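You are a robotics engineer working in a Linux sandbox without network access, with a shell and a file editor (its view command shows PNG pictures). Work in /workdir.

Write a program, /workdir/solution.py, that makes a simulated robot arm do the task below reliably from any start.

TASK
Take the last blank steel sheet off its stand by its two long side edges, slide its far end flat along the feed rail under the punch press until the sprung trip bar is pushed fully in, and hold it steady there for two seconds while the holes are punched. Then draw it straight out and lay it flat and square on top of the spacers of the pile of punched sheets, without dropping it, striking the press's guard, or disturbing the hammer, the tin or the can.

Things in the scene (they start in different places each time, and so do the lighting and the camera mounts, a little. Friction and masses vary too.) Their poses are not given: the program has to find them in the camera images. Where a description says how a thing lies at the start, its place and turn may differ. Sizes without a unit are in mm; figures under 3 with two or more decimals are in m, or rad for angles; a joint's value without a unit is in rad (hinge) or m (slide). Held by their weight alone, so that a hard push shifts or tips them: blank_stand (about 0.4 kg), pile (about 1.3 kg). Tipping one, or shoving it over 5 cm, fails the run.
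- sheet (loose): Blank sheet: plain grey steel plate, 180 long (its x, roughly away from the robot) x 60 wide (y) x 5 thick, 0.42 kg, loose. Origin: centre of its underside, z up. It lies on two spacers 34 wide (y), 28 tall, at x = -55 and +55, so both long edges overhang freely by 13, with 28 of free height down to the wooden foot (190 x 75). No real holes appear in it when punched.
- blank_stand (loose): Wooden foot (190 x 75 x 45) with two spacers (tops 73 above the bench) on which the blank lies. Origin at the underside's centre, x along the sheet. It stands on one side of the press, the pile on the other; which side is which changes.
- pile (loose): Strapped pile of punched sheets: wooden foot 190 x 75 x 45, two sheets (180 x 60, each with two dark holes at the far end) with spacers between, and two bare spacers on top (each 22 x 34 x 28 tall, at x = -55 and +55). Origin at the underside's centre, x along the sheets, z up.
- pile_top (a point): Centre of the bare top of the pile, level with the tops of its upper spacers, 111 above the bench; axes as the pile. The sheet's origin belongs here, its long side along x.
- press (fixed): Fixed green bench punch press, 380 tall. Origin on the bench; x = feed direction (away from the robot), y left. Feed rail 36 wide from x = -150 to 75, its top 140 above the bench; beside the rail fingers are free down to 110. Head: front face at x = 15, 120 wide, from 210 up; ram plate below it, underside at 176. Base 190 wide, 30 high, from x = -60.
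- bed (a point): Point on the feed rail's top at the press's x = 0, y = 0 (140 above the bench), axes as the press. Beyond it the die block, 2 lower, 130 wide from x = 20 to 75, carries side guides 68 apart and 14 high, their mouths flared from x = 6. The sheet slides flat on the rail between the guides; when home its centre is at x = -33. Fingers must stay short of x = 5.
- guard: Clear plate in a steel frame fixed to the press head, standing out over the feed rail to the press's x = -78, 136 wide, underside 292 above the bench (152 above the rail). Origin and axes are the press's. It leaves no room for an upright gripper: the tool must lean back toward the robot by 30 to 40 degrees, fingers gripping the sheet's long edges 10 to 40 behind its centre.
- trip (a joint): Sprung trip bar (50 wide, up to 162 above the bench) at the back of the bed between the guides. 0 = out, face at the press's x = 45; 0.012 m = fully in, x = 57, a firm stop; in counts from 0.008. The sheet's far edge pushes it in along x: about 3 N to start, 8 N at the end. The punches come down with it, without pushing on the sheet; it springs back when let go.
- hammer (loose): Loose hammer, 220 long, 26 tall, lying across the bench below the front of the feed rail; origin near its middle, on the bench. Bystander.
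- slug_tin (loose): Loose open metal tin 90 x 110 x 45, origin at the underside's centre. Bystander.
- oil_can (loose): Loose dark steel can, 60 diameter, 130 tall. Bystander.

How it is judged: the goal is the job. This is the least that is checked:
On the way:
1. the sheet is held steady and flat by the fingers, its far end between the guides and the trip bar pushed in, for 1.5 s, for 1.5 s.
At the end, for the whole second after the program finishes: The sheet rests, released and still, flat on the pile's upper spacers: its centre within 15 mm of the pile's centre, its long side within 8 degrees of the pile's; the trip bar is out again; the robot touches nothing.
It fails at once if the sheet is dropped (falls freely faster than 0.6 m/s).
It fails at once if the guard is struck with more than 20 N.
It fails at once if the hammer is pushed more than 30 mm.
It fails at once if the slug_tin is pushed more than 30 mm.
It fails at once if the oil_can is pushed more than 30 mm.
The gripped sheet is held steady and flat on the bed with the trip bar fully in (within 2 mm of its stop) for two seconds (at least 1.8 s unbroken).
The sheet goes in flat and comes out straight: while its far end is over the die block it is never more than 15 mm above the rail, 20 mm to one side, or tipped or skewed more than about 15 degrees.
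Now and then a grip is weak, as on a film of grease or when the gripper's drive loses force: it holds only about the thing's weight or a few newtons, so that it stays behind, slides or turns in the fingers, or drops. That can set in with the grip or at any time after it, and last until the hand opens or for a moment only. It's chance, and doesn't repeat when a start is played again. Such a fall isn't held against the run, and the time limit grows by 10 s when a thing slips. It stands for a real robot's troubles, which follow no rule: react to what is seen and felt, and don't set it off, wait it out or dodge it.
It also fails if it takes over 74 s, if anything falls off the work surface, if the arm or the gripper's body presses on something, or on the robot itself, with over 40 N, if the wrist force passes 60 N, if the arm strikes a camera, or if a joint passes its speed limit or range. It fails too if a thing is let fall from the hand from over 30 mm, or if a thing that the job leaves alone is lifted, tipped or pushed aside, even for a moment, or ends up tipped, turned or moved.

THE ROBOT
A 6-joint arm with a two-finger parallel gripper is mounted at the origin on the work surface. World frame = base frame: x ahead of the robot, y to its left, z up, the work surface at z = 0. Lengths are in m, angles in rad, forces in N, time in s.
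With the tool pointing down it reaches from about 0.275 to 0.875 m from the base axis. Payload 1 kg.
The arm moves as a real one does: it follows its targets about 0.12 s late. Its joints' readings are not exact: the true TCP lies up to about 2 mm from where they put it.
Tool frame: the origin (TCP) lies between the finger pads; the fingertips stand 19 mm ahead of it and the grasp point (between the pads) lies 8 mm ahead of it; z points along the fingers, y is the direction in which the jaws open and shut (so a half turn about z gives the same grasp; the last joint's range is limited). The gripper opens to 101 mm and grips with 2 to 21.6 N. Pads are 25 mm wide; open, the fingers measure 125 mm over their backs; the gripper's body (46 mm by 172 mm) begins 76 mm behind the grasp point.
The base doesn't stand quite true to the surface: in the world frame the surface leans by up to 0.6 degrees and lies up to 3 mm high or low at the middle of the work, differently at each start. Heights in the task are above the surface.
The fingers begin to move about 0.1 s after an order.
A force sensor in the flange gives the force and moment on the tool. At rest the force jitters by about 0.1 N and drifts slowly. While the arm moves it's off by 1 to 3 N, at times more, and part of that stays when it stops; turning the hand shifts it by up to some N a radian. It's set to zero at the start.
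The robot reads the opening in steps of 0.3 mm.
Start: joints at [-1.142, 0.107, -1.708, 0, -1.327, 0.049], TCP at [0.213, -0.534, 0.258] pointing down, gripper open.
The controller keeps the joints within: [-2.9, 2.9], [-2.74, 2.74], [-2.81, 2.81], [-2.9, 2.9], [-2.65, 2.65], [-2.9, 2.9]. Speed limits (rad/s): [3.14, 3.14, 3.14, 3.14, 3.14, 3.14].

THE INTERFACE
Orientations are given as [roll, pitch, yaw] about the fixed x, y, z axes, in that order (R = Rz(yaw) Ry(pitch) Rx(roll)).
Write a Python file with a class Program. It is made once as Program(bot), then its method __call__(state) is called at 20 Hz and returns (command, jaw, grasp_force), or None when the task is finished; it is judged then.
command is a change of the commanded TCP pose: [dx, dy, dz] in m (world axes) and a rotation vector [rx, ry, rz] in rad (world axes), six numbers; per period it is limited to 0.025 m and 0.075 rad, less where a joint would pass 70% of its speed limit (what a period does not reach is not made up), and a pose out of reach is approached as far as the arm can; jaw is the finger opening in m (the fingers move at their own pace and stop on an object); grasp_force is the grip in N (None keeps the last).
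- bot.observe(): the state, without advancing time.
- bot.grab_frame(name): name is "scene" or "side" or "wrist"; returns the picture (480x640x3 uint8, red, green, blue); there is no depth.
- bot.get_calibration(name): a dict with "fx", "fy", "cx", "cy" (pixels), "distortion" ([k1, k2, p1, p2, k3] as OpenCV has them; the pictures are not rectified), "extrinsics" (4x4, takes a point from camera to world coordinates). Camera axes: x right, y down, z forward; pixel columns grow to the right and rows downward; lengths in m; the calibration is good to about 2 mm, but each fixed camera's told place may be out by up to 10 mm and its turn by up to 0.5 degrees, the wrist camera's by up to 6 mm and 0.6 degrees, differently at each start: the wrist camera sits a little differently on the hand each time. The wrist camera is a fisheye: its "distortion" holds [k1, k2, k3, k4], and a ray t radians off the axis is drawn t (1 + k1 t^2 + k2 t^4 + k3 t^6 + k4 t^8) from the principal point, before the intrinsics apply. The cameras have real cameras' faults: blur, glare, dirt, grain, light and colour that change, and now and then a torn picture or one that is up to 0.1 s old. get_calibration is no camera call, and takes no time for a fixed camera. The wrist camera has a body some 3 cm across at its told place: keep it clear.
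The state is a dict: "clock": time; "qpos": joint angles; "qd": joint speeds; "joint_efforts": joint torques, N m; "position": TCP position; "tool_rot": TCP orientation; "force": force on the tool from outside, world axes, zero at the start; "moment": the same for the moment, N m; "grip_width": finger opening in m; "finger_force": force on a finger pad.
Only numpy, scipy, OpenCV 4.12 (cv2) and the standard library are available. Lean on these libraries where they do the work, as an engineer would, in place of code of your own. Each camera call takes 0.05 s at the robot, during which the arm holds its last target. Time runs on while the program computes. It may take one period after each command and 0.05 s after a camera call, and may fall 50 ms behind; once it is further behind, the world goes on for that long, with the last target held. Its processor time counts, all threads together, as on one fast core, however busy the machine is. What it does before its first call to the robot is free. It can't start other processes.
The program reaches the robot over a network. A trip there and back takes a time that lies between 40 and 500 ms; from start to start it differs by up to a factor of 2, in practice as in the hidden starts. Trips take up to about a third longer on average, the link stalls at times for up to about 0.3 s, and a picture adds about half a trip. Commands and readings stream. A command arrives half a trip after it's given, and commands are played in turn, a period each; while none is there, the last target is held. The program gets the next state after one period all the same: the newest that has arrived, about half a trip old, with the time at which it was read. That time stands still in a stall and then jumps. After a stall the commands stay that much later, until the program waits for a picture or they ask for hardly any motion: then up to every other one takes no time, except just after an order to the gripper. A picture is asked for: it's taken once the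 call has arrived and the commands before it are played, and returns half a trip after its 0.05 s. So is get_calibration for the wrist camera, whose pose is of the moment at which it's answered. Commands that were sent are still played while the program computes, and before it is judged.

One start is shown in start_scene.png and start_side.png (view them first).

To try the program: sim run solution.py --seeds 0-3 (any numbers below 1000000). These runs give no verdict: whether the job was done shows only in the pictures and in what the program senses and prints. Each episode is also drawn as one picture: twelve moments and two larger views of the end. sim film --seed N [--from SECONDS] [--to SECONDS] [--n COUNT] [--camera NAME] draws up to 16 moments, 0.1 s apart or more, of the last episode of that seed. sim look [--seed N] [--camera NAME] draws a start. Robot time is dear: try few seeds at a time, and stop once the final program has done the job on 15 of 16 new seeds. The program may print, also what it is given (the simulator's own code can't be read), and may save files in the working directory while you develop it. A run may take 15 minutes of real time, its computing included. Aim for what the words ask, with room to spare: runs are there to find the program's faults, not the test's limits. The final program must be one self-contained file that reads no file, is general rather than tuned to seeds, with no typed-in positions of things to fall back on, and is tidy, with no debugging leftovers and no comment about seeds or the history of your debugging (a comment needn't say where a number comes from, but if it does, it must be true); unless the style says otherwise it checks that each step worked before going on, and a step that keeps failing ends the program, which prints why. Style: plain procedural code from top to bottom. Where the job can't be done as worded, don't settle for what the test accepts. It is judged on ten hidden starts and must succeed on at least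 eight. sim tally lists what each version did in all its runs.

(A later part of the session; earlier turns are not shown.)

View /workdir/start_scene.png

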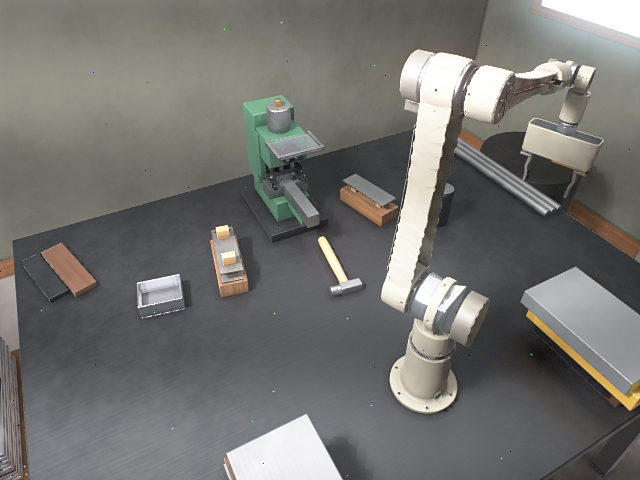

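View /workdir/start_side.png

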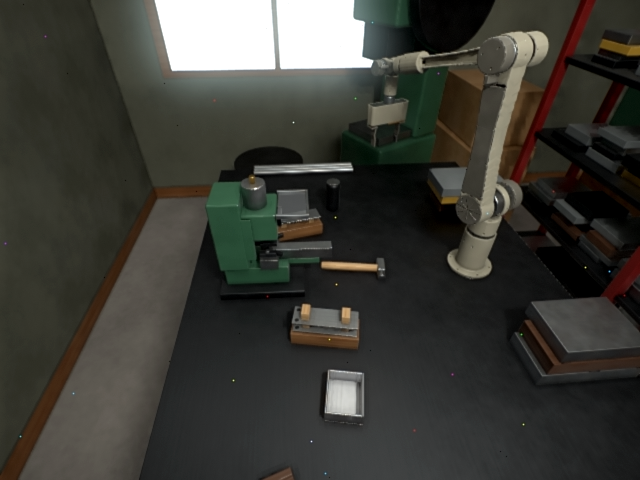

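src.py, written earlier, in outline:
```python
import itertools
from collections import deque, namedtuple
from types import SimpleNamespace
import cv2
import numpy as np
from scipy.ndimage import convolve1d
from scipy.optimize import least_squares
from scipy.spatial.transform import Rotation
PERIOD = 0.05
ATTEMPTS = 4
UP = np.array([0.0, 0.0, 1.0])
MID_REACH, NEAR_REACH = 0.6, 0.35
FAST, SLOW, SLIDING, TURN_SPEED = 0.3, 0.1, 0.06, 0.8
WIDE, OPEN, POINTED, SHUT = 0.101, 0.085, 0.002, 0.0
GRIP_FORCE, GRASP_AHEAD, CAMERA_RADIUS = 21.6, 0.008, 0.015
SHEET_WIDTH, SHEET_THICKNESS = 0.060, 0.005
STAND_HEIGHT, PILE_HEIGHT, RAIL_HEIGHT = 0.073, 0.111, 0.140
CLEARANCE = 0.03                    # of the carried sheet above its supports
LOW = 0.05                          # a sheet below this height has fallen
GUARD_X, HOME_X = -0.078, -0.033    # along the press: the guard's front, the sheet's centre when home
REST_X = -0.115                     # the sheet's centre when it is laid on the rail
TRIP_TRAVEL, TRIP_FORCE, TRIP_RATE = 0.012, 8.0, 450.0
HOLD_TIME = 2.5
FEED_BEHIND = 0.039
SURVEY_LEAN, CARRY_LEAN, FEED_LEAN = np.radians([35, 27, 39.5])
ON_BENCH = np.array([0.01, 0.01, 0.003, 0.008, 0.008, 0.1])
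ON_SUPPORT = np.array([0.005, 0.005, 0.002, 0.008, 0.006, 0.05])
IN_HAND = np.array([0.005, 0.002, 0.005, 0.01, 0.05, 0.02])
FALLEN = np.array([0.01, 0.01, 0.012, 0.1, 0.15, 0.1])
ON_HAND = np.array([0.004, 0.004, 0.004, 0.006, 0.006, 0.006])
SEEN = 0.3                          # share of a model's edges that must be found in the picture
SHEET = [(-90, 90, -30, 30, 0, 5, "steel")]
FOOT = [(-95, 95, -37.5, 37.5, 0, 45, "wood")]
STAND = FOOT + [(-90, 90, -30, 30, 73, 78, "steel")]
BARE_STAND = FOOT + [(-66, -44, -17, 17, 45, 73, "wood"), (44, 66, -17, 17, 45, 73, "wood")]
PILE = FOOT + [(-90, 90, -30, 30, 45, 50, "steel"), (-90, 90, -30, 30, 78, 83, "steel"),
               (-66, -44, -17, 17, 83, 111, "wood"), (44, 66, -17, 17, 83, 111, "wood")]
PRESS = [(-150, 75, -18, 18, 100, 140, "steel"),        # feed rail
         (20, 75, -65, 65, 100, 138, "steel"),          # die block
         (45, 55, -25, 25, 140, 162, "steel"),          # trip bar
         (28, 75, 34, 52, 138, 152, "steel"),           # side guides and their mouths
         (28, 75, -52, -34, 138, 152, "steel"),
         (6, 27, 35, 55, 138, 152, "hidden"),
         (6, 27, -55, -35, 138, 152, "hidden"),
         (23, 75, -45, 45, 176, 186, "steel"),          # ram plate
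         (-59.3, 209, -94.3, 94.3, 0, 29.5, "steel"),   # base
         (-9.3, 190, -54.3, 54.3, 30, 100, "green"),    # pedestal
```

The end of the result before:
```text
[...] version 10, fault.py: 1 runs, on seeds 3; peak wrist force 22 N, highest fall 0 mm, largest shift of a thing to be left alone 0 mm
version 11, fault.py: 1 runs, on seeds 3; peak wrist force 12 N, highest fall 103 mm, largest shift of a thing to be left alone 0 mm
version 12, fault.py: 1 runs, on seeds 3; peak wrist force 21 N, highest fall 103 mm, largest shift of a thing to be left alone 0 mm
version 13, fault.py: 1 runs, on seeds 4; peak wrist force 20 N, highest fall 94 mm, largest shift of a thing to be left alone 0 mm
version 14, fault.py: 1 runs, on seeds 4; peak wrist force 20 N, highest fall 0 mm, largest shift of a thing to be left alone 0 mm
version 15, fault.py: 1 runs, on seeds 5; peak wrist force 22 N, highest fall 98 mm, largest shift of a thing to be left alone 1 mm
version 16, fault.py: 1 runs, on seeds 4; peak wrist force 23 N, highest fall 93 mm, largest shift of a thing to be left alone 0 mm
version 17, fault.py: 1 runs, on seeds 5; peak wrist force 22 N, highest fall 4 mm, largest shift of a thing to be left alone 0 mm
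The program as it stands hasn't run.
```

```bash
cd /workdir && cat src.py rec.py > try.py && sim run try.py --seeds 16-19 2>&1
```

```text
seed 16: ran (45.99 s, 2.9 s of it while the program computed)
  peaks (forces smoothed over 0.04 s; joint_speed as a share of its limit): {'wrist_N': 19.56, 'joint_speed': 0.7}
  printed:
    0.00 coarse press [0.694 0.021 0.   ] 0.471
    3.20 resync 9.284 0.761
    6.79 mount [1.399 2.105 3.683] 0.699
    6.79 margin 0.715
    6.79 press [ 0.686  0.05  -0.   ] 0.473 sheet [ 0.492 -0.202  0.073] 0.856 pile [0.598 0.27  0.002] 0.726
    12.11 see [ 1.145 -0.058  0.834  0.257  0.751  1.492] 0.755 0.88
    13.19 grip 0.06 21.588 [3.509 2.799 1.639]
    14.09 in hand [-0.589 -0.478 -8.497 -2.859  2.865 -3.761] 0.673
    14.09 in hand [-1.393 -1.011 -4.713 -7.931 27.206 -4.   ] 0.76
    The sheet slipped on lifting; gripping again.
    14.97 touch True 2.433 2.819
    15.82 see [-0.976  0.651  0.016  0.319  0.119 -5.589] 0.758 0.687
    16.72 see [-0.484 -0.018  0.45   0.29   0.046 -0.811] 0.764 0.802
    17.72 grip 0.06 21.588 [3.965 3.271 1.321]
    18.52 in hand [ 0.288  0.482  0.85  -4.406 17.784  0.729] 0.939
    21.86 touch True 3.072 6.098
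    22.96 see [ 3.207 -3.149  3.197 -0.29   1.795 16.963] 0.716 0.688
    24.51 resync 4.513 0.691
    24.51 see [-0.268  0.828  0.253  0.221  2.644 -1.519] 0.791 0.639
    25.85 grip 0.06 21.6 [3.357 2.384 2.028]
    25.85 press again [ 0.124  0.646  1.407 -2.123  1.422 -1.131] 0.5
    29.65 stop True room 5.745 depth -1.232 target 0.95 push 10.818
    32.85 held depth -1.295 target -1.07 6.304 0.25
    35.39 see [-23.337   0.675  -0.085   0.431   2.029   0.615] 0.793 0.64
    35.39 off rest 0.655
    36.84 see [-0.128 -0.928 -0.106  0.407  1.882  0.208] 0.717 0.627
    37.93 grip 0.06 21.599 [3.349 2.439 1.156]
    38.83 in hand [ 1.095  0.088  1.596  1.117  7.832 -1.146] 0.596
    42.29 touch True -1.194 2.769
    42.99 see [ 1.107  0.823 -0.988  0.752  2.21   1.963] 0.771 0.942
    44.42 see [ 0.896  0.508 -0.596  0.223  1.576  0.814] 0.831 1.0
    Done: the sheet is punched and lies on the pile.
    saved data/r_179922571241.pkl
seed 17: ran (41.11 s, 1.86 s of it while the program computed)
  peaks (forces smoothed over 0.04 s; joint_speed as a share of its limit): {'wrist_N': 20.47, 'joint_speed': 0.5}
  printed:
    0.00 coarse press [ 0.657 -0.003  0.   ] 0.587
    3.33 resync 14.167 1.35
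    7.14 mount [-4.609  1.327  5.063] 0.844
    7.14 margin 0.437
    7.14 press [ 0.649 -0.01  -0.001] 0.517 sheet [0.523 0.292 0.075] 0.792 pile [ 0.59  -0.338 -0.004] 0.577
    10.23 see [-1.205  1.275  1.128 -0.106 -0.053  5.207] 0.758 0.916
    11.49 grip 0.06 21.596 [-0.305 -1.681 -1.185]
    12.39 in hand [ 0.491  0.11   0.351  1.589 -3.411 -1.046] 0.915
    16.10 touch True 1.871 3.026
    16.90 see [ 0.584 -0.425  1.224 -0.307  0.172  0.29 ] 0.666 0.723
    18.54 see [ 0.518  0.791  0.472 -0.869  0.945 -0.447] 0.779 0.609
    19.72 grip 0.06 21.596 [-0.616 -0.794 -1.289]
    19.72 press again [ 0.422  0.996 -0.115 -3.592 -0.635  3.75 ] 0.554
    23.77 stop True room 5.746 depth -0.553 target 1.55 push 11.034
    27.23 held depth -0.763 target -0.89 4.92 0.55
    30.32 see [-23.682   0.116  -0.188  -0.361   0.842   1.322] 0.785 0.605
    30.32 off rest 0.322
    31.68 see [ 0.184 -0.839  0.378 -0.259 -0.009  1.499] 0.715 0.684
    32.84 grip 0.06 21.599 [-0.728 -1.306 -0.826]
    33.69 in hand [ 0.114 -0.417 -0.061 -0.144 -3.78  -1.01 ] 0.634
    37.19 touch True 1.477 2.7
    37.99 see [ 1.328 -1.542  0.367  0.565  0.218 -0.826] 0.765 0.949
    39.41 see [ 1.318 -2.392  0.828 -0.056 -0.081 -3.963] 0.811 0.94
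    Done: the sheet is punched and lies on the pile.
    saved data/r_179922570156.pkl
seed 18: ran (40.69 s, 2.93 s of it while the program computed)
  peaks (forces smoothed over 0.04 s; joint_speed as a share of its limit): {'wrist_N': 20.86, 'joint_speed': 0.5}
  printed:
    0.00 coarse press [0.684 0.012 0.   ] 0.536
    3.41 resync 9.769 0.828
    7.13 mount [ 1.96  -0.576  4.698] 0.449
    7.13 margin 0.651
    7.13 press [0.684 0.017 0.002] 0.563 sheet [0.584 0.333 0.075] 0.798 pile [ 0.601 -0.304  0.001] 0.636
    11.28 see [-1.332 -1.161  0.262  0.193 -1.678  4.182] 0.744 0.909
    12.31 grip 0.06 21.6 [ 2.066 -2.603 -1.136]
    13.21 in hand [  0.011   0.159  -0.627  -0.219 -18.723   0.104] 0.98
    16.67 touch True 1.176 2.837
    17.37 see [ 1.85   0.468  1.172 -0.312 -1.488 -1.123] 0.714 0.769
    18.63 see [ 0.326  1.006  0.126 -0.301 -0.305 -0.7  ] 0.743 0.64
    19.71 grip 0.06 21.6 [ 2.37  -3.183 -0.38 ]
    19.71 press again [-0.305  0.556  0.352 -1.379  0.017  2.692] 0.465
    24.07 stop True room 5.749 depth 0.409 target 2.6 push 11.362
    27.43 held depth 0.363 target 0.3 5.031 0.45
    30.07 see [-23.314   0.952  -0.419  -0.041  -0.429  -1.124] 0.745 0.603
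    30.07 off rest 0.664
    31.55 see [-0.559 -0.945  0.005 -0.199 -1.19   1.43 ] 0.715 0.971
    32.67 grip 0.06 21.6 [ 1.61  -2.732 -0.976]
    33.57 in hand [ -0.012  -0.012  -0.592  -0.176 -16.45    1.897] 0.99
    36.93 touch True 0.476 2.535
    37.68 see [ 1.927 -0.753 -0.395 -0.459 -1.427 -1.469] 0.741 0.948
    39.12 see [ 1.555 -1.034 -0.929  0.26  -0.283 -2.021] 0.764 0.994
    Done: the sheet is punched and lies on the pile.
    saved data/r_179922569993.pkl
seed 19: ran (40.48 s, 3.38 s of it while the program computed)
  peaks (forces smoothed over 0.04 s; joint_speed as a share of its limit): {'wrist_N': 21.69, 'joint_speed': 0.62}
  printed:
    0.00 coarse press [ 0.627 -0.011  0.   ] 0.537
    3.33 resync 9.358 0.794
    6.95 mount [0.811 3.404 1.252] 0.694
    6.95 margin 0.143
    6.95 press [ 0.62  -0.012 -0.   ] 0.579 sheet [0.596 0.297 0.075] 0.801 pile [ 0.548 -0.214 -0.   ] 0.338
    11.69 see [-1.361 -0.949 -1.135  0.878  0.656  2.753] 0.761 0.955
    12.82 grip 0.06 21.599 [-0.946  0.19  -0.701]
    13.67 in hand [0.577 0.349 0.701 0.93  2.762 0.041] 0.938
    17.25 touch True 1.174 3.244
    17.94 see [ 0.944 -0.095  1.147 -0.184 -0.528  1.997] 0.731 0.404
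    19.28 see [ 0.335  1.024  0.275  0.209 -0.035 -1.522] 0.762 0.603
    20.40 grip 0.06 21.6 [-0.916  0.242 -1.302]
    20.40 press again [-0.482  1.35   0.274  3.071  1.261  3.435] 0.53
    24.32 stop True room 5.746 depth -0.534 target 1.25 push 9.785
    27.27 held depth -0.595 target -0.49 5.958 0.05
    30.13 see [-23.555   2.258  -0.473   0.185  -0.438  -0.423] 0.773 0.607
    30.13 off rest 0.334
    31.55 see [-0.141 -0.847  0.296  0.065 -0.321  1.639] 0.721 0.421
    32.64 grip 0.06 21.6 [-0.997  0.3   -1.106]
    33.44 in hand [ 0.289 -0.05   0.303 -0.005 -2.81  -1.988] 0.41
    36.82 touch True -1.431 2.867
    37.52 see [ 1.091 -1.117 -1.638  1.346  1.146 -2.858] 0.751 0.886
    38.90 see [ 0.563 -1.39  -1.217  0.607  0.243 -2.871] 0.784 0.896
    Done: the sheet is punched and lies on the pile.
    saved data/r_179922570284.pkl
seed 16 drawn, picture: /workdir/pics/film_42_16.png
seed 17 drawn, picture: /workdir/pics/film_42_17.png
seed 18 drawn, picture: /workdir/pics/film_42_18.png
seed 19 drawn, picture: /workdir/pics/film_42_19.png
4 run
```

View /workdir/pics/film_42_16.png

```bash
cd /workdir && cat show.py; python3 show.py data/r_179922570284.pkl 'range(0,6)'; ls data | wc -l; ls data | head -80; cat dev.py | head -60
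```

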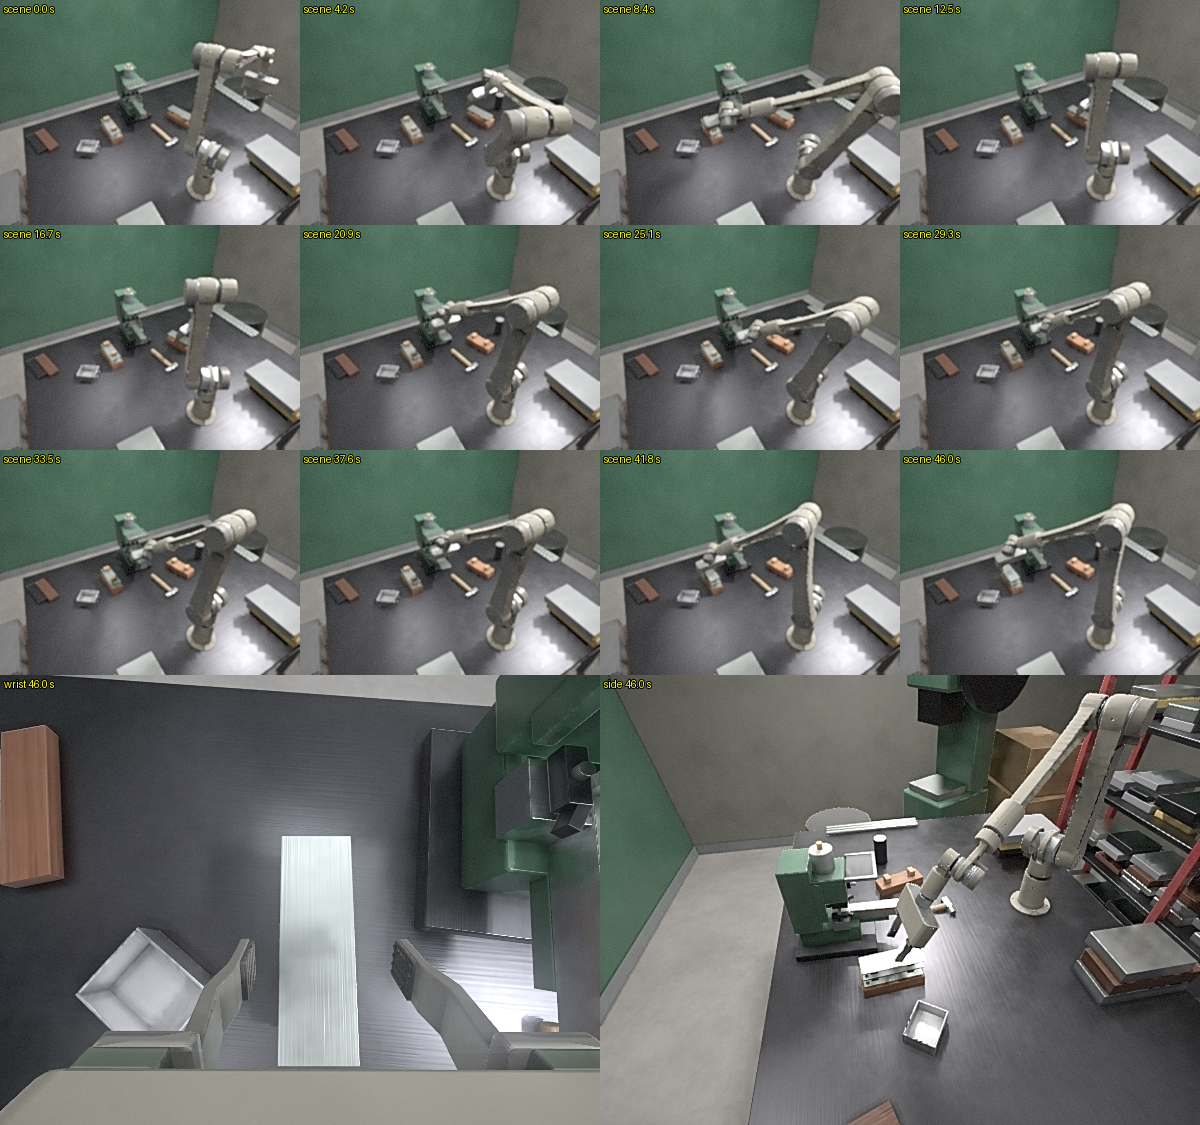

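```text
from dev import *
f=sys.argv[1] if len(sys.argv)>1 and sys.argv[1]!='-' else sorted(glob.glob('data/r_*'))[-1]
D=pickle.load(open(f,'rb'))
idx=eval(sys.argv[2]) if len(sys.argv)>2 else range(8,min(len(D['views']),20))
I=[D['views'][i]['im'].copy() for i in idx]
for im,i in zip(I,idx): cv2.putText(im,'%d t=%.1f'%(i,D['views'][i]['st']['clock']),(5,20),0,.7,(255,255,0),2)
while len(I)%3: I.append(I[0]*0)
cv2.imwrite('m.png',np.vstack([np.hstack(I[i:i+3]) for i in range(0,len(I),3)])[...,::-1])
47
bundle.pkl
init.pkl
mounts.pkl
p0_17992230331.pkl
p0_17992230334.pkl
p0_17992230336.pkl
p1_17992231534.pkl
p1_17992231540.pkl
p1_17992231556.pkl
p1_17992231561.pkl
prep.pkl
press.pkl
r_179922377658.pkl
r_179922405582.pkl
r_179922416504.pkl
r_179922416851.pkl
r_179922418613.pkl
r_179922449739.pkl
r_179922463229.pkl
r_179922476699.pkl
r_179922476731.pkl
r_179922476859.pkl
r_179922477008.pkl
r_179922502112.pkl
r_179922511411.pkl
r_179922522761.pkl
r_179922527476.pkl
r_179922535106.pkl
r_179922544764.pkl
r_179922557535.pkl
r_179922562359.pkl
r_179922569993.pkl
r_179922570156.pkl
r_179922570284.pkl
r_179922571241.pkl
s_179922424851.pkl
s_179922424954.pkl
s_179922425139.pkl
s_179922425234.pkl
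s_179922426366.pkl
s_179922426390.pkl
s_179922426876.pkl
s_179922427210.pkl
s_179922427704.pkl
s_179922427735.pkl
s_179922428139.pkl
s_179922428387.pkl
import pickle,glob,sys,time
from vis import *
np.set_printoptions(precision=4,suppress=True,linewidth=200)
M0=np.array([[0,-.9575,-.2884,.078],[1,0,0,-.0156],[0,-.2884,.9575,-.1285],[0,0,0,1]]);M0[:3,:3]=Rotation.from_matrix(M0[:3,:3]).as_matrix()
def tool(st):
    T=np.eye(4);T[:3,:3]=Rotation.from_euler('xyz',st['tool_rot']).as_matrix();T[:3,3]=st['position'];return T
def load(f):
    D=pickle.load(open(f,'rb'));V=[]
    for v in D['views']:
        v['view']=View(prepare(v['im']),v['k'],v['cam']=='wrist',v['k']['extrinsics'] if v.get('mount') is None or v['cam']!='wrist' else tool(v['st'])@v['mount'],whole_picture())
        if v['cam']=='wrist': v['raw']=v['view'];v['view']=without_hand(v['view'],M0 if v.get('mount') is None else v['mount'],v['st']['grip_width'])
    return D['views']
def draw(v,items,s=2,cam=None):
    c=v['im'].astype('f');c=(np.clip(c/np.percentile(c,99),0,1)**.7*255).astype('u1')
    im=cv2.resize(c,None,fx=s,fy=s,interpolation=cv2.INTER_CUBIC)
    im[cv2.resize(v['view'].clear,None,fx=s,fy=s)==0,2]=255
    for model,T in items:
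        C=np.linalg.inv(v['view'].frame if cam is None else cam)@T
        p,d=box_edges(model,.004);p=p[in_sight(model,p,np.linalg.inv(C)[:3,3])]
        for u in project(v['view'],apply(C,p)):
            if abs(u).max()<2000: cv2.circle(im,tuple(((u+.5)*s-.5).round().astype(int)),1,(255,0,0),-1)
    return im
def ray(view,px):
    c=view.calibration;K=np.array([[c['fx'],0,c['cx']],[0,c['fy'],c['cy']],[0,0,1]])
    px=np.array(px,float).reshape(-1,1,2)
    r=cv2.fisheye.undistortPoints(px,K,c['distortion']) if view.fisheye else cv2.undistortPoints(px,K,None)
    return np.c_[r.reshape(-1,2),np.ones(len(px))]
def onplane(view,px,z,C=None):
    C=view.frame if C is None else C
    r=ray(view,px)@C[:3,:3].T;return C[:3,3]+r*((z-C[2,3])/r[:,2])[:,None]
```

View /workdir/m.png

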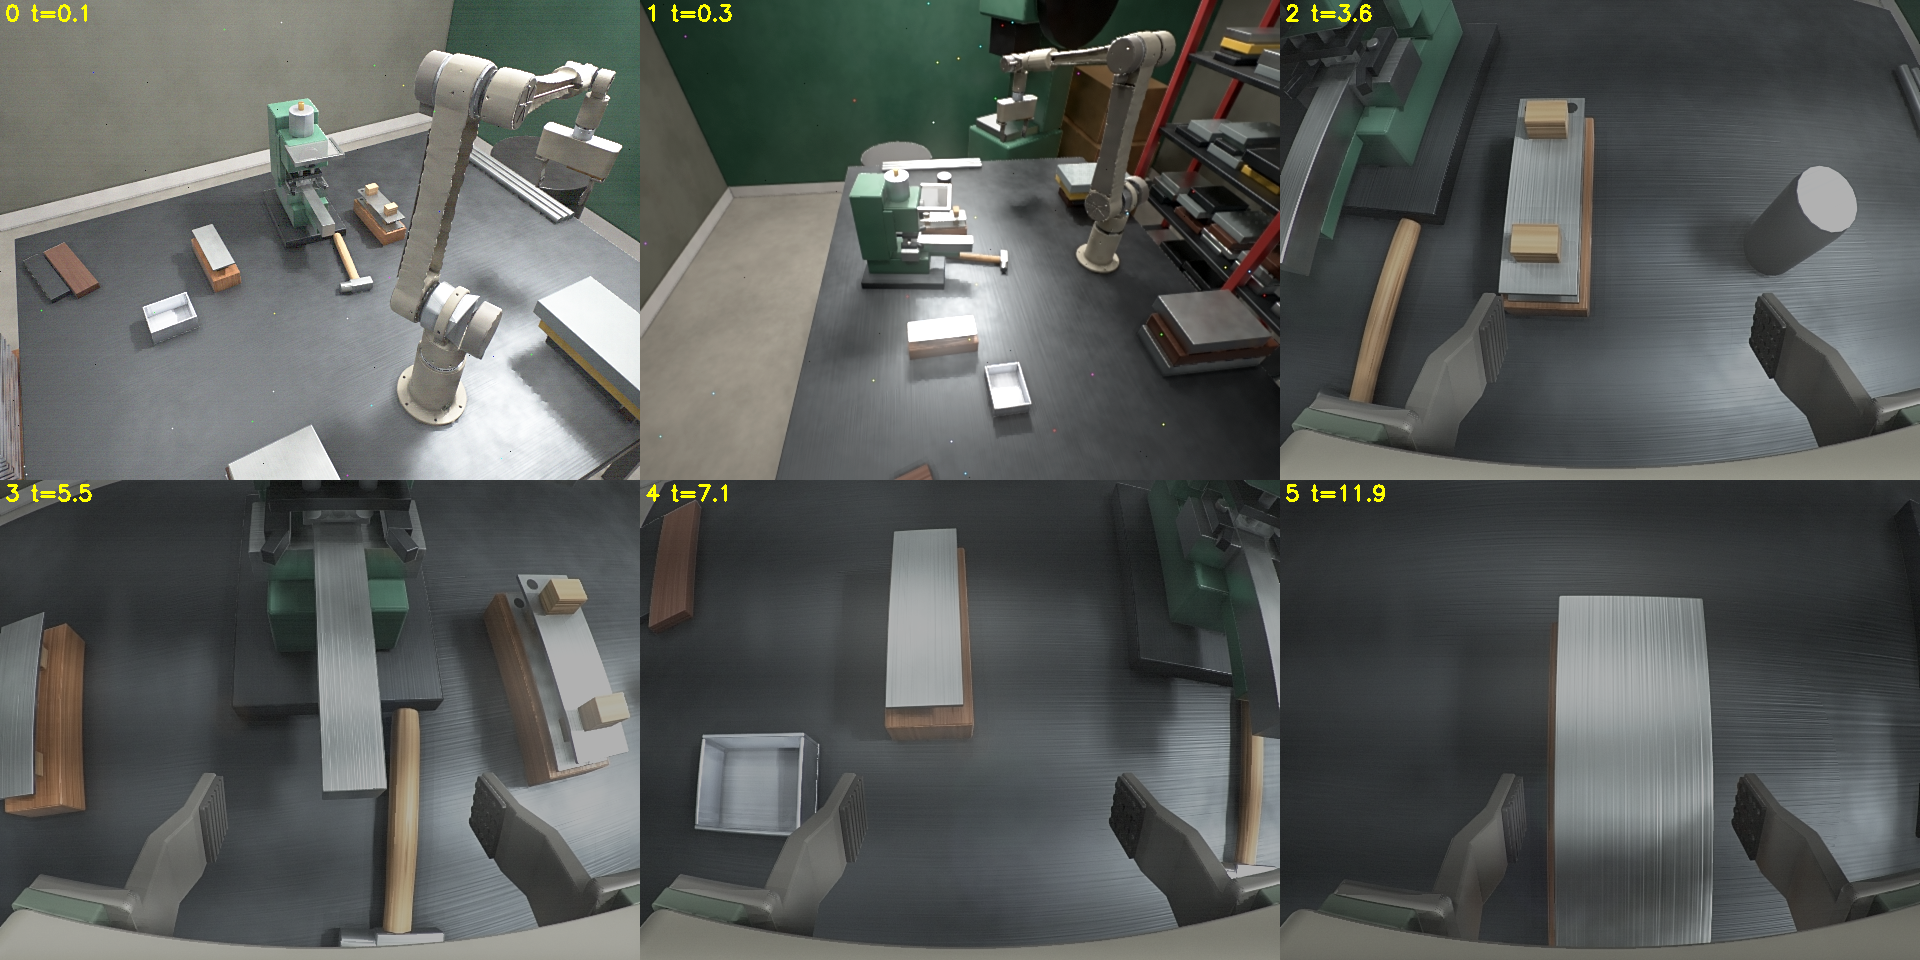

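```bash
cd /workdir && cat > replay.py <<'E'
import sys,pickle,glob,time
import src
from src import *
src.log=lambda *a: print('   ',*a)
np.set_printoptions(precision=3,suppress=True,linewidth=200)
def draw(im0,view,items,s=2):
    im=cv2.resize(im0,None,fx=s,fy=s,interpolation=cv2.INTER_CUBIC)
    for model,T in items:
        C=np.linalg.inv(view.frame)@T
        p,d=box_edges(model,.004);p=p[in_sight(model,p,np.linalg.inv(C)[:3,3])]
        for u in project(view,apply(C,p)):
            if abs(u).max()<2000: cv2.circle(im,tuple(((u+.5)*s-.5).round().astype(int)),1,(255,0,0),-1)
    return im
def load(f):
    D=pickle.load(open(f,'rb'));V=D['views']
    fixed=[]
    for v in V[:2]:
        class B:
            def get_calibration(s,n): return v['k']
            def grab_frame(s,n): return v['im']
        fixed.append(fixed_view(SimpleNamespace(bot=B()),v['cam']))
    W=[v for v in V if v['cam']=='wrist'][:3]
    m=W[0].get('mount')
    if m is None: m=np.linalg.inv(hand_pose(W[0]['st']))@W[0]['k']['extrinsics']
    arm=SimpleNamespace(state=W[0]['st'],calibration=W[0]['k'],mount=m,told_mount=m)
    views=[without_hand(View(prepare(v['im']),v['k'],True,hand_pose(v['st'])@m,None),m,v['st']['grip_width']) for v in W]
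    return fixed,calibrate_mount(arm,views),[v['im'] for v in W]
if __name__=='__main__':
  for f in sys.argv[1:]:
    print(f)
    fixed,views,ims=load(f)
    r=search(PRESS, fixed, pose(MID_REACH), 0.2, 0.25, 0.45, 0.024)
    guess=r[0][0]
    t=time.process_time()
    press=fit_press(guess,views[1]);stand,sheet,pile=fit_sides(press.pose,views[0],views[2])
    print('    coarse',[round(x[1],3) for x in r],'press %.2f stand %.2f sheet %.2f pile %.2f'%(press.share,stand.share,sheet.share,pile.share),pile.pose[:3,3]*1e3,'t %.2f'%(time.process_time()-t))
    k=int(pile.pose[1,3]>press.pose[1,3])*2
    cv2.imwrite('m.png',draw(ims[k],views[k],[(PILE,pile.pose)])[...,::-1])
E
OMP_NUM_THREADS=1 python3 replay.py data/s_*.pkl data/r_17992247*.pkl data/r_179922569993.pkl data/r_179922570156.pkl data/r_179922571241.pkl data/r_179922570284.pkl
```

View /workdir/m.png

```text
data/s_179922424851.pkl
    mount [-2.572 -0.13  -3.429] 0.6371678789635475
    margin 0.6390061015767818
    coarse [np.float64(0.563), np.float64(0.562), np.float64(0.55)] press 0.53 stand 0.42 sheet 0.63 pile 0.55 [607.37  234.515  -2.946] t 2.66
data/s_179922424954.pkl
    mount [-5.003 -1.684 -0.943] 0.8208466201362918
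    margin 0.41815326345883563
    coarse [np.float64(0.631), np.float64(0.629), np.float64(0.592)] press 0.60 stand 0.47 sheet 0.74 pile 0.56 [ 525.574 -216.58    -5.765] t 2.37
data/s_179922425139.pkl
    mount [-2.101  2.634  1.999] 0.8672581807839879
    margin 0.5432335084506252
    coarse [np.float64(0.521), np.float64(0.519), np.float64(0.489)] press 0.47 stand 0.50 sheet 0.65 pile 0.30 [526.188 348.766  -2.971] t 2.78
data/s_179922425234.pkl
    mount [-1.896 -1.918  5.01 ] 0.7121253450920751
    margin 0.4183178946255852
    coarse [np.float64(0.575), np.float64(0.568), np.float64(0.546)] press 0.49 stand 0.34 sheet 0.64 pile 0.54 [ 563.062 -258.574   -1.1  ] t 2.48
data/s_179922426366.pkl
    mount [0.107 2.77  2.037] 0.792593923901217
    margin 0.5834510295508395
    coarse [np.float64(0.576), np.float64(0.567), np.float64(0.545)] press 0.49 stand 0.42 sheet 0.53 pile 0.69 [ 497.415 -294.953   -0.969] t 2.47
data/s_179922426390.pkl
    mount [-0.564 -2.335  3.138] 0.6526300069150406
    margin 0.053631027428803435
    coarse [np.float64(0.579), np.float64(0.571), np.float64(0.51)] press 0.54 stand 0.42 sheet 0.49 pile 0.33 [560.575 283.047  -8.794] t 2.27
data/s_179922426876.pkl
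    mount [ 2.408  3.721 -1.92 ] 0.5991446895152781
    margin 0.43343107065948616
    coarse [np.float64(0.542), np.float64(0.52), np.float64(0.463)] press 0.53 stand 0.29 sheet 0.74 pile 0.39 [608.909 293.63   -5.569] t 2.47
data/s_179922427210.pkl
    mount [ 3.127 -1.187 -0.941] 0.6908024154618868
    margin 0.24021142976573318
    coarse [np.float64(0.564), np.float64(0.561), np.float64(0.483)] press 0.46 stand 0.42 sheet 0.00 pile 0.48 [ 509.385 -360.868   -4.871] t 2.42
data/s_179922427704.pkl
    mount [-0.843 -2.1    4.166] 0.8294782625447082
    margin 0.3296889629332522
    coarse [np.float64(0.648), np.float64(0.646), np.float64(0.598)] press 0.52 stand 0.44 sheet 0.82 pile 0.36 [513.462 254.359  -5.439] t 2.57
data/s_179922427735.pkl
    mount [-3.384  0.205  4.376] 0.7688745614000317
    margin 0.46887660313348345
    coarse [np.float64(0.551), np.float64(0.55), np.float64(0.509)] press 0.43 stand 0.40 sheet 0.65 pile 0.48 [ 531.819 -298.624    1.071] t 2.54
data/s_179922428139.pkl
    mount [ 1.169 -1.486  2.008] 0.8489980687832692
    margin 0.4278297910230464
    coarse [np.float64(0.542), np.float64(0.539), np.float64(0.474)] press 0.47 stand 0.38 sheet 0.64 pile 0.53 [ 531.853 -316.059   -1.921] t 2.48
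data/s_179922428387.pkl
    mount [-3.4    5.192  4.004] 0.9095489004331775
    margin 0.4112523245767139
    coarse [np.float64(0.525), np.float64(0.525), np.float64(0.469)] press 0.48 stand 0.53 sheet 0.67 pile 0.45 [ 547.937 -257.337   -8.208] t 2.44
data/r_179922476699.pkl
    mount [ 2.867 -0.123  0.248] 0.8821189846805833
    margin 0.5340134895590205
    coarse [np.float64(0.626), np.float64(0.613), np.float64(0.594)] press 0.54 stand 0.47 sheet 0.66 pile 0.60 [ 615.473 -226.631   -3.171] t 2.53
data/r_179922476731.pkl
    mount [-5.041 -1.768 -0.925] 0.8441604335710349
    margin 0.2567655585509532
    coarse [np.float64(0.631), np.float64(0.629), np.float64(0.592)] press 0.57 stand 0.46 sheet 0.74 pile 0.39 [ 526.504 -216.009   -7.77 ] t 2.39
data/r_179922476859.pkl
    mount [-2.259 -0.186  3.25 ] 0.9405399431259602
    margin 0.6532960691264371
    coarse [np.float64(0.64), np.float64(0.636), np.float64(0.58)] press 0.53 stand 0.44 sheet 0.72 pile 0.51 [538.268 323.853  -5.627] t 2.46
data/r_179922477008.pkl
    mount [-2.512 -0.048 -3.468] 0.6871842709362768
    margin 0.6266271835592785
    coarse [np.float64(0.563), np.float64(0.562), np.float64(0.55)] press 0.53 stand 0.49 sheet 0.57 pile 0.56 [607.485 234.629  -2.467] t 2.49
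data/r_179922569993.pkl
    mount [ 1.96  -0.576  4.698] 0.4493585171364586
    margin 0.6513332428363221
    coarse [np.float64(0.536), np.float64(0.536), np.float64(0.524)] press 0.56 stand 0.54 sheet 0.80 pile 0.64 [ 601.213 -303.527    0.828] t 2.46
data/r_179922570156.pkl
    mount [-4.609  1.327  5.063] 0.8441604335710349
    margin 0.4365700309401963
    coarse [np.float64(0.587), np.float64(0.564), np.float64(0.55)] press 0.52 stand 0.43 sheet 0.79 pile 0.58 [ 590.123 -337.793   -3.669] t 2.38
data/r_179922571241.pkl
    mount [1.399 2.105 3.683] 0.6990021377678245
    margin 0.71453664482161
    coarse [np.float64(0.471), np.float64(0.467), np.float64(0.466)] press 0.47 stand 0.45 sheet 0.86 pile 0.73 [597.642 270.165   2.13 ] t 2.39
data/r_179922570284.pkl
    mount [0.811 3.404 1.252] 0.693888666488711
    margin 0.14336784728218732
    coarse [np.float64(0.537), np.float64(0.536), np.float64(0.512)] press 0.58 stand 0.44 sheet 0.80 pile 0.34 [ 547.521 -213.762   -0.463] t 2.53
```

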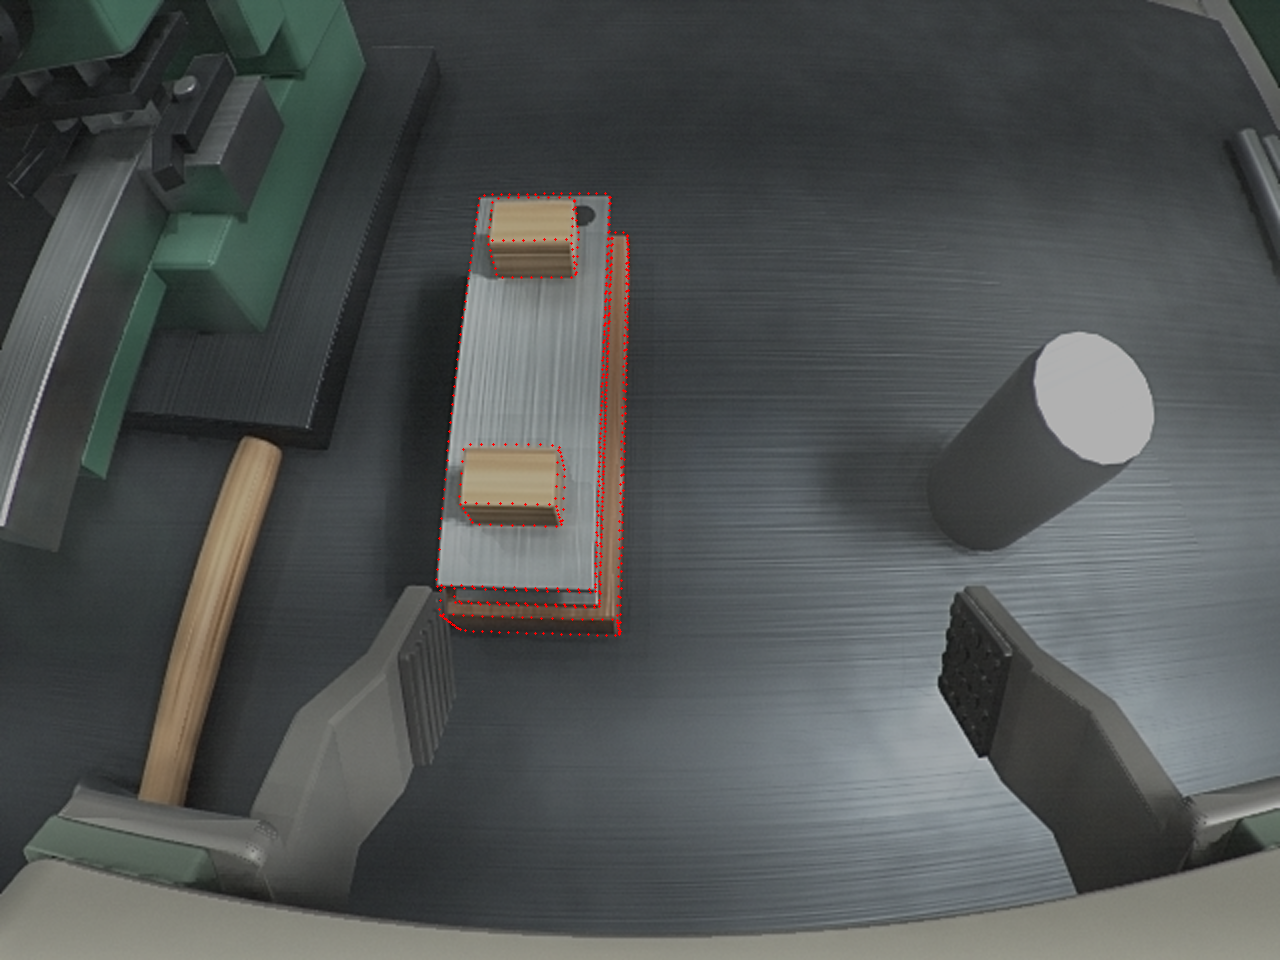

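```bash
cd /workdir && cat > rep2.py <<'E'
from replay import *
out=[]
for f in ['data/s_179922425139.pkl','data/s_179922426390.pkl','data/s_179922427210.pkl']:
    fixed,views,ims=load(f)
    guess=search(PRESS, fixed, pose(MID_REACH), 0.2, 0.25, 0.45, 0.024)[0][0]
    press=fit_press(guess,views[1]);stand,sheet,pile=fit_sides(press.pose,views[0],views[2])
    k=int(pile.pose[1,3]>press.pose[1,3])*2
    for n,x in (('press',press),('stand',stand),('sheet',sheet),('pile',pile)): print(n,x.pose[:3,3]*1e3,Rotation.from_matrix(x.pose[:3,:3]).as_rotvec(degrees=True),x.share,x.score)
    out.append(np.hstack([draw(ims[k],views[k],[(PILE,pile.pose)])[:720,200:1080],draw(ims[2-k],views[2-k],[(SHEET,sheet.pose)])[:720,200:1080]]))
cv2.imwrite('m.png',np.vstack(out)[...,::-1])
E
python3 rep2.py
```

View /workdir/m.png

```text
    mount [-2.101  2.634  1.999] 0.8672581807839879
    margin 0.5432335084506252
press [576.607  71.151  -5.53 ] [-0.859 -0.795 -3.778] 0.4677255591467516 0.0
stand [ 621.281 -321.045   -5.186] [ 0.206 -0.321  7.38 ] 0.5006503896296485 0.7852210402488708
sheet [ 620.764 -320.5     67.998] [-0.964 -0.704  7.399] 0.6454972243679028 0.8439451456069946
pile [526.188 348.766  -2.971] [-0.083 -0.078 -4.718] 0.29829369540965656 0.6827799677848816
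    mount [-0.564 -2.335  3.138] 0.6526300069150406
    margin 0.053631027428803435
press [705.135 -61.555  -9.04 ] [-1.231  0.237  5.058] 0.5406931154068032 0.0
stand [ 557.622 -279.753   -2.336] [ -0.033   0.039 -10.38 ] 0.4230009053019717 0.6527413725852966
sheet [ 557.817 -279.186   74.692] [ -1.223   0.112 -10.304] 0.4930066485916347 0.6582731008529663
pile [560.575 283.047  -8.794] [0.025 0.055 3.282] 0.3341076278338227 0.4478831887245178
    mount [ 3.127 -1.187 -0.941] 0.6908024154618868
    margin 0.24021142976573318
press [659.841 -89.657  -8.639] [-0.671 -0.502 -0.497] 0.4649309208494163 0.0
stand [499.08  235.7    -8.982] [ 0.005 -0.012  8.448] 0.41848443054369355 0.619601309299469
sheet [502.534 236.244  63.921] [-0.706 -0.448  8.446] 0.0 0.6388282179832458
pile [ 509.385 -360.868   -4.871] [-1.035 -0.036 -2.997] 0.4822180819077556 0.70703125
```

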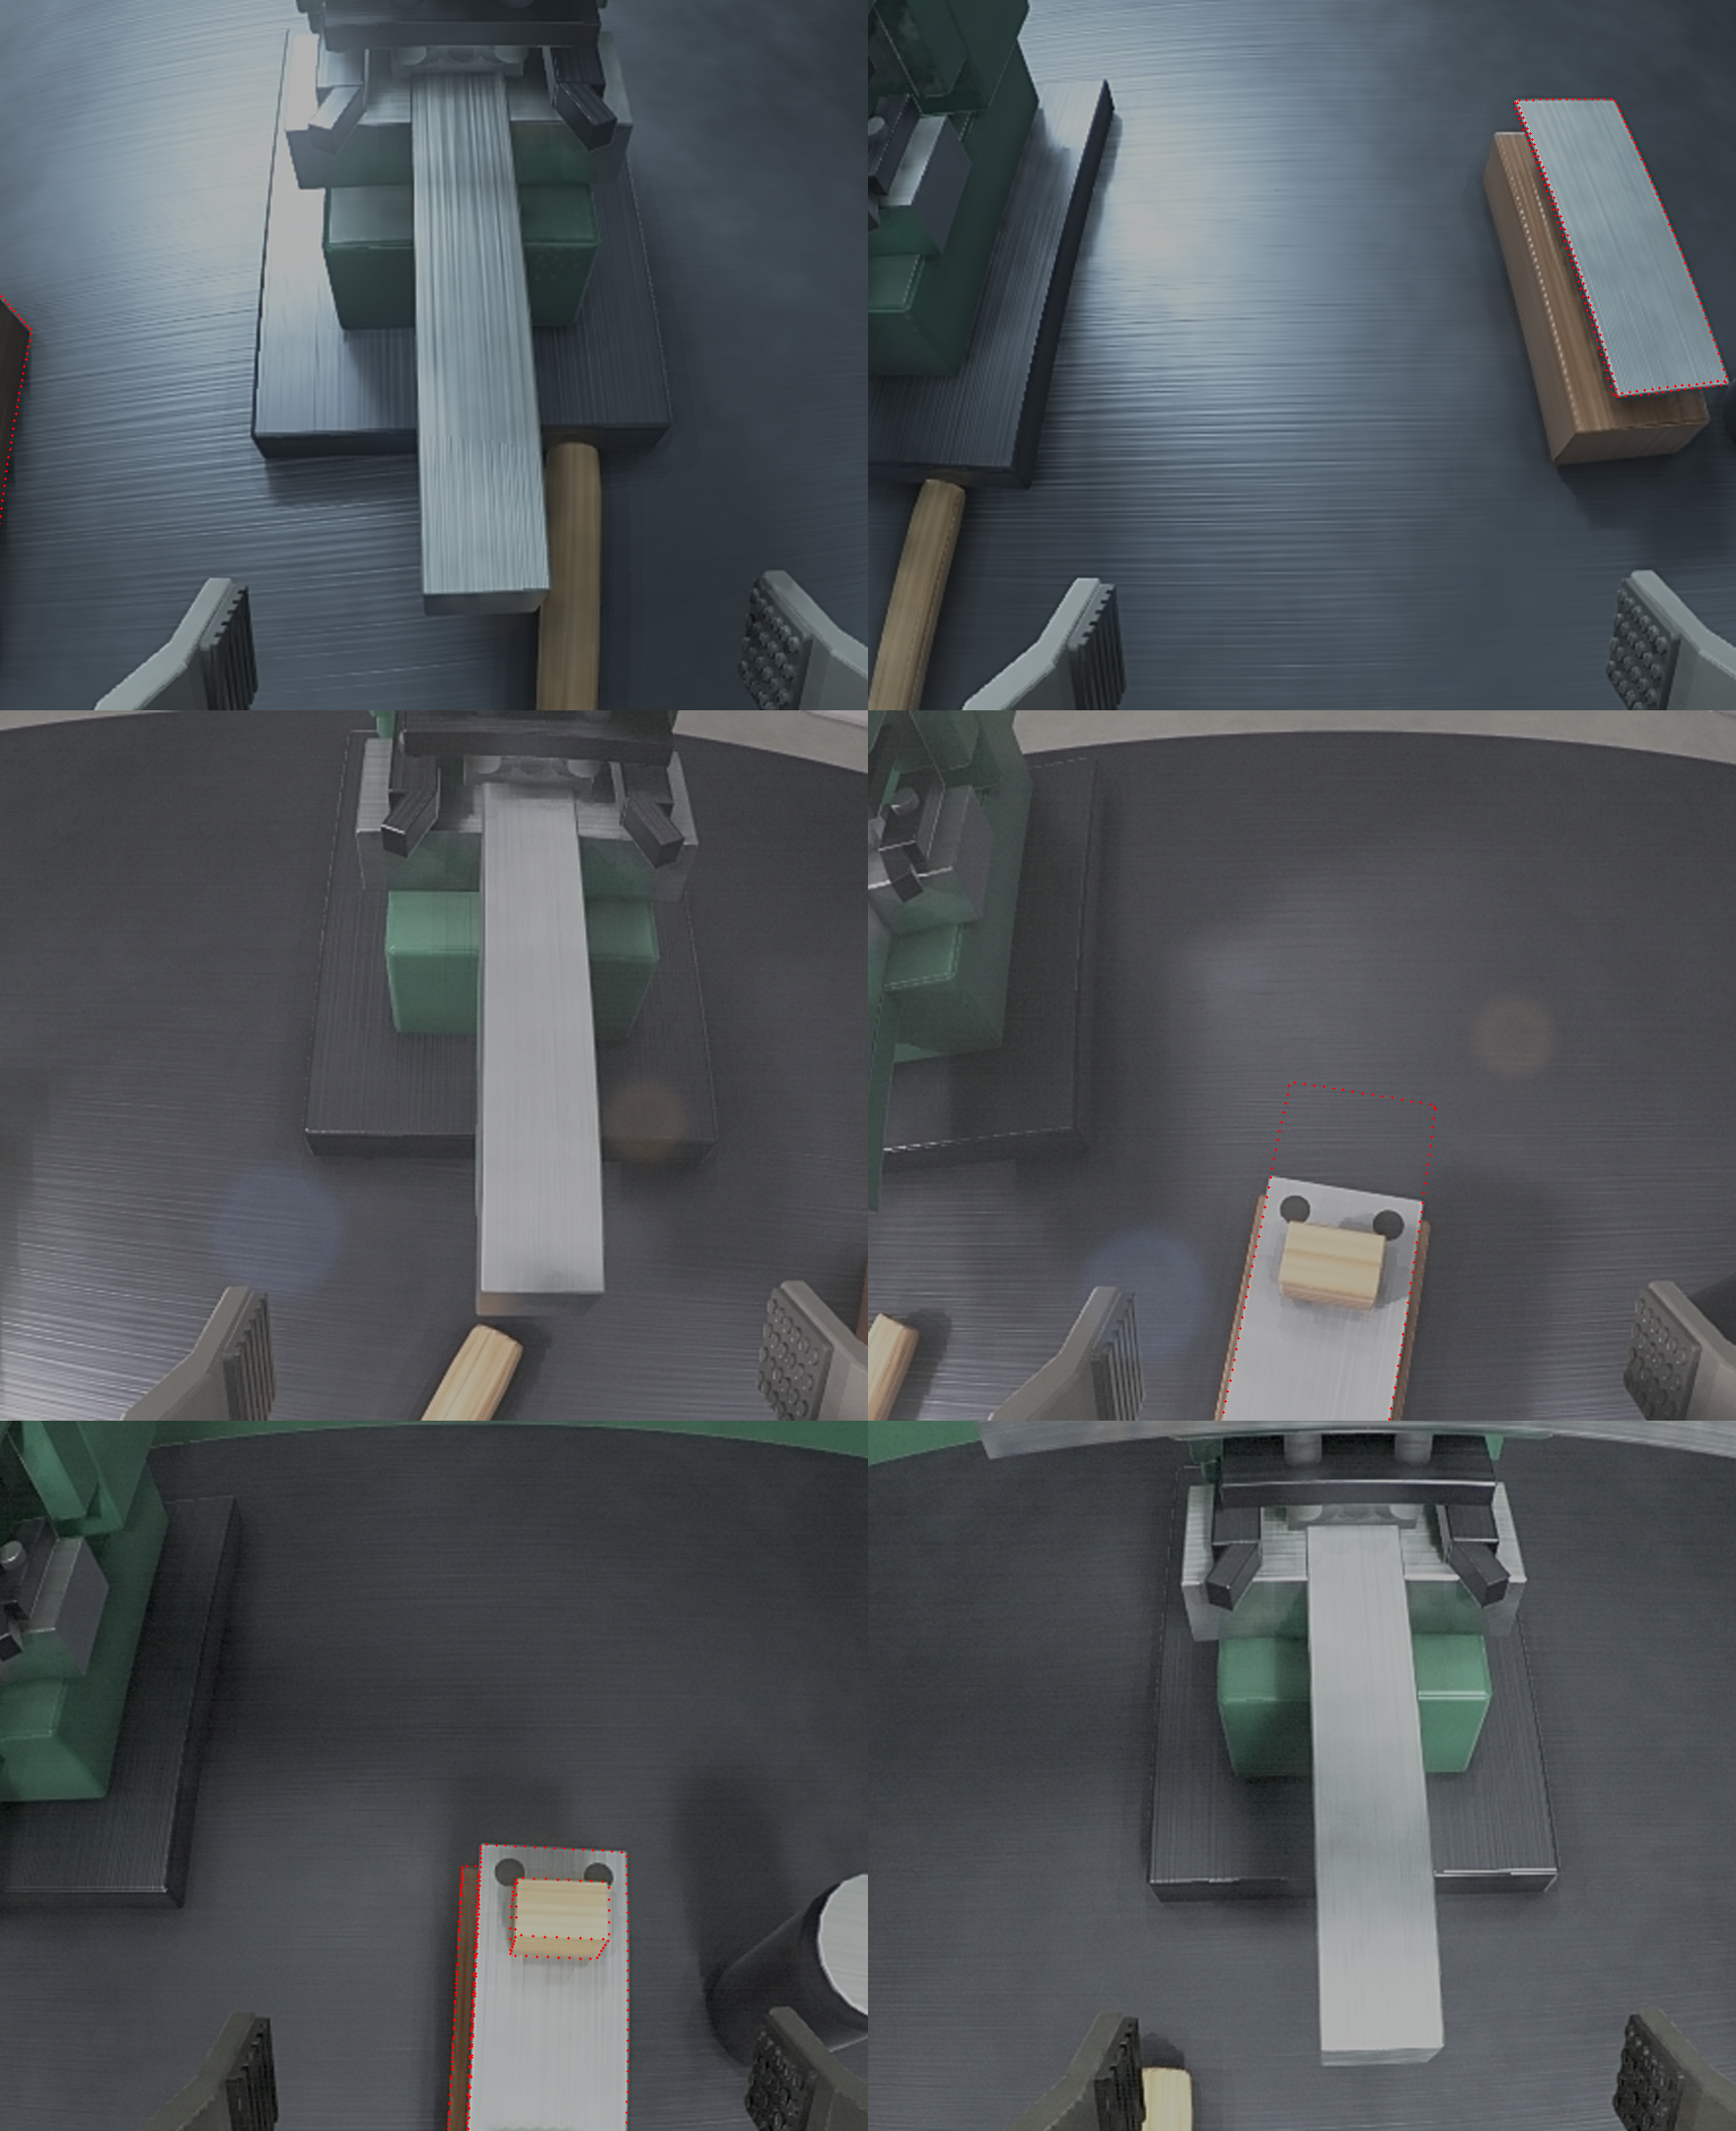

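```bash
cd /workdir && python3 - <<'E'
import pickle
for f in ['data/s_179922425139.pkl','data/r_179922476699.pkl']:
    D=pickle.load(open(f,'rb'));print([(v['cam'],v['st']['position'].round(2).tolist()) for v in D['views'][:9]])
E
```

```text
[('scene', [0.21, -0.53, 0.24]), ('side', [0.21, -0.53, 0.24]), ('wrist', [0.39, -0.17, 0.24]), ('wrist', [0.39, -0.17, 0.24]), ('wrist', [0.4, 0.08, 0.22]), ('wrist', [0.4, 0.08, 0.22]), ('wrist', [0.39, 0.31, 0.23]), ('wrist', [0.39, 0.31, 0.23])]
[('scene', [0.21, -0.53, 0.25]), ('side', [0.21, -0.53, 0.25]), ('wrist', [0.41, -0.25, 0.24]), ('wrist', [0.41, -0.25, 0.24]), ('wrist', [0.48, 0.03, 0.22]), ('wrist', [0.48, 0.03, 0.22]), ('wrist', [0.41, 0.28, 0.23]), ('wrist', [0.41, 0.28, 0.23]), ('wrist', [0.6, 0.23, 0.08])]
```

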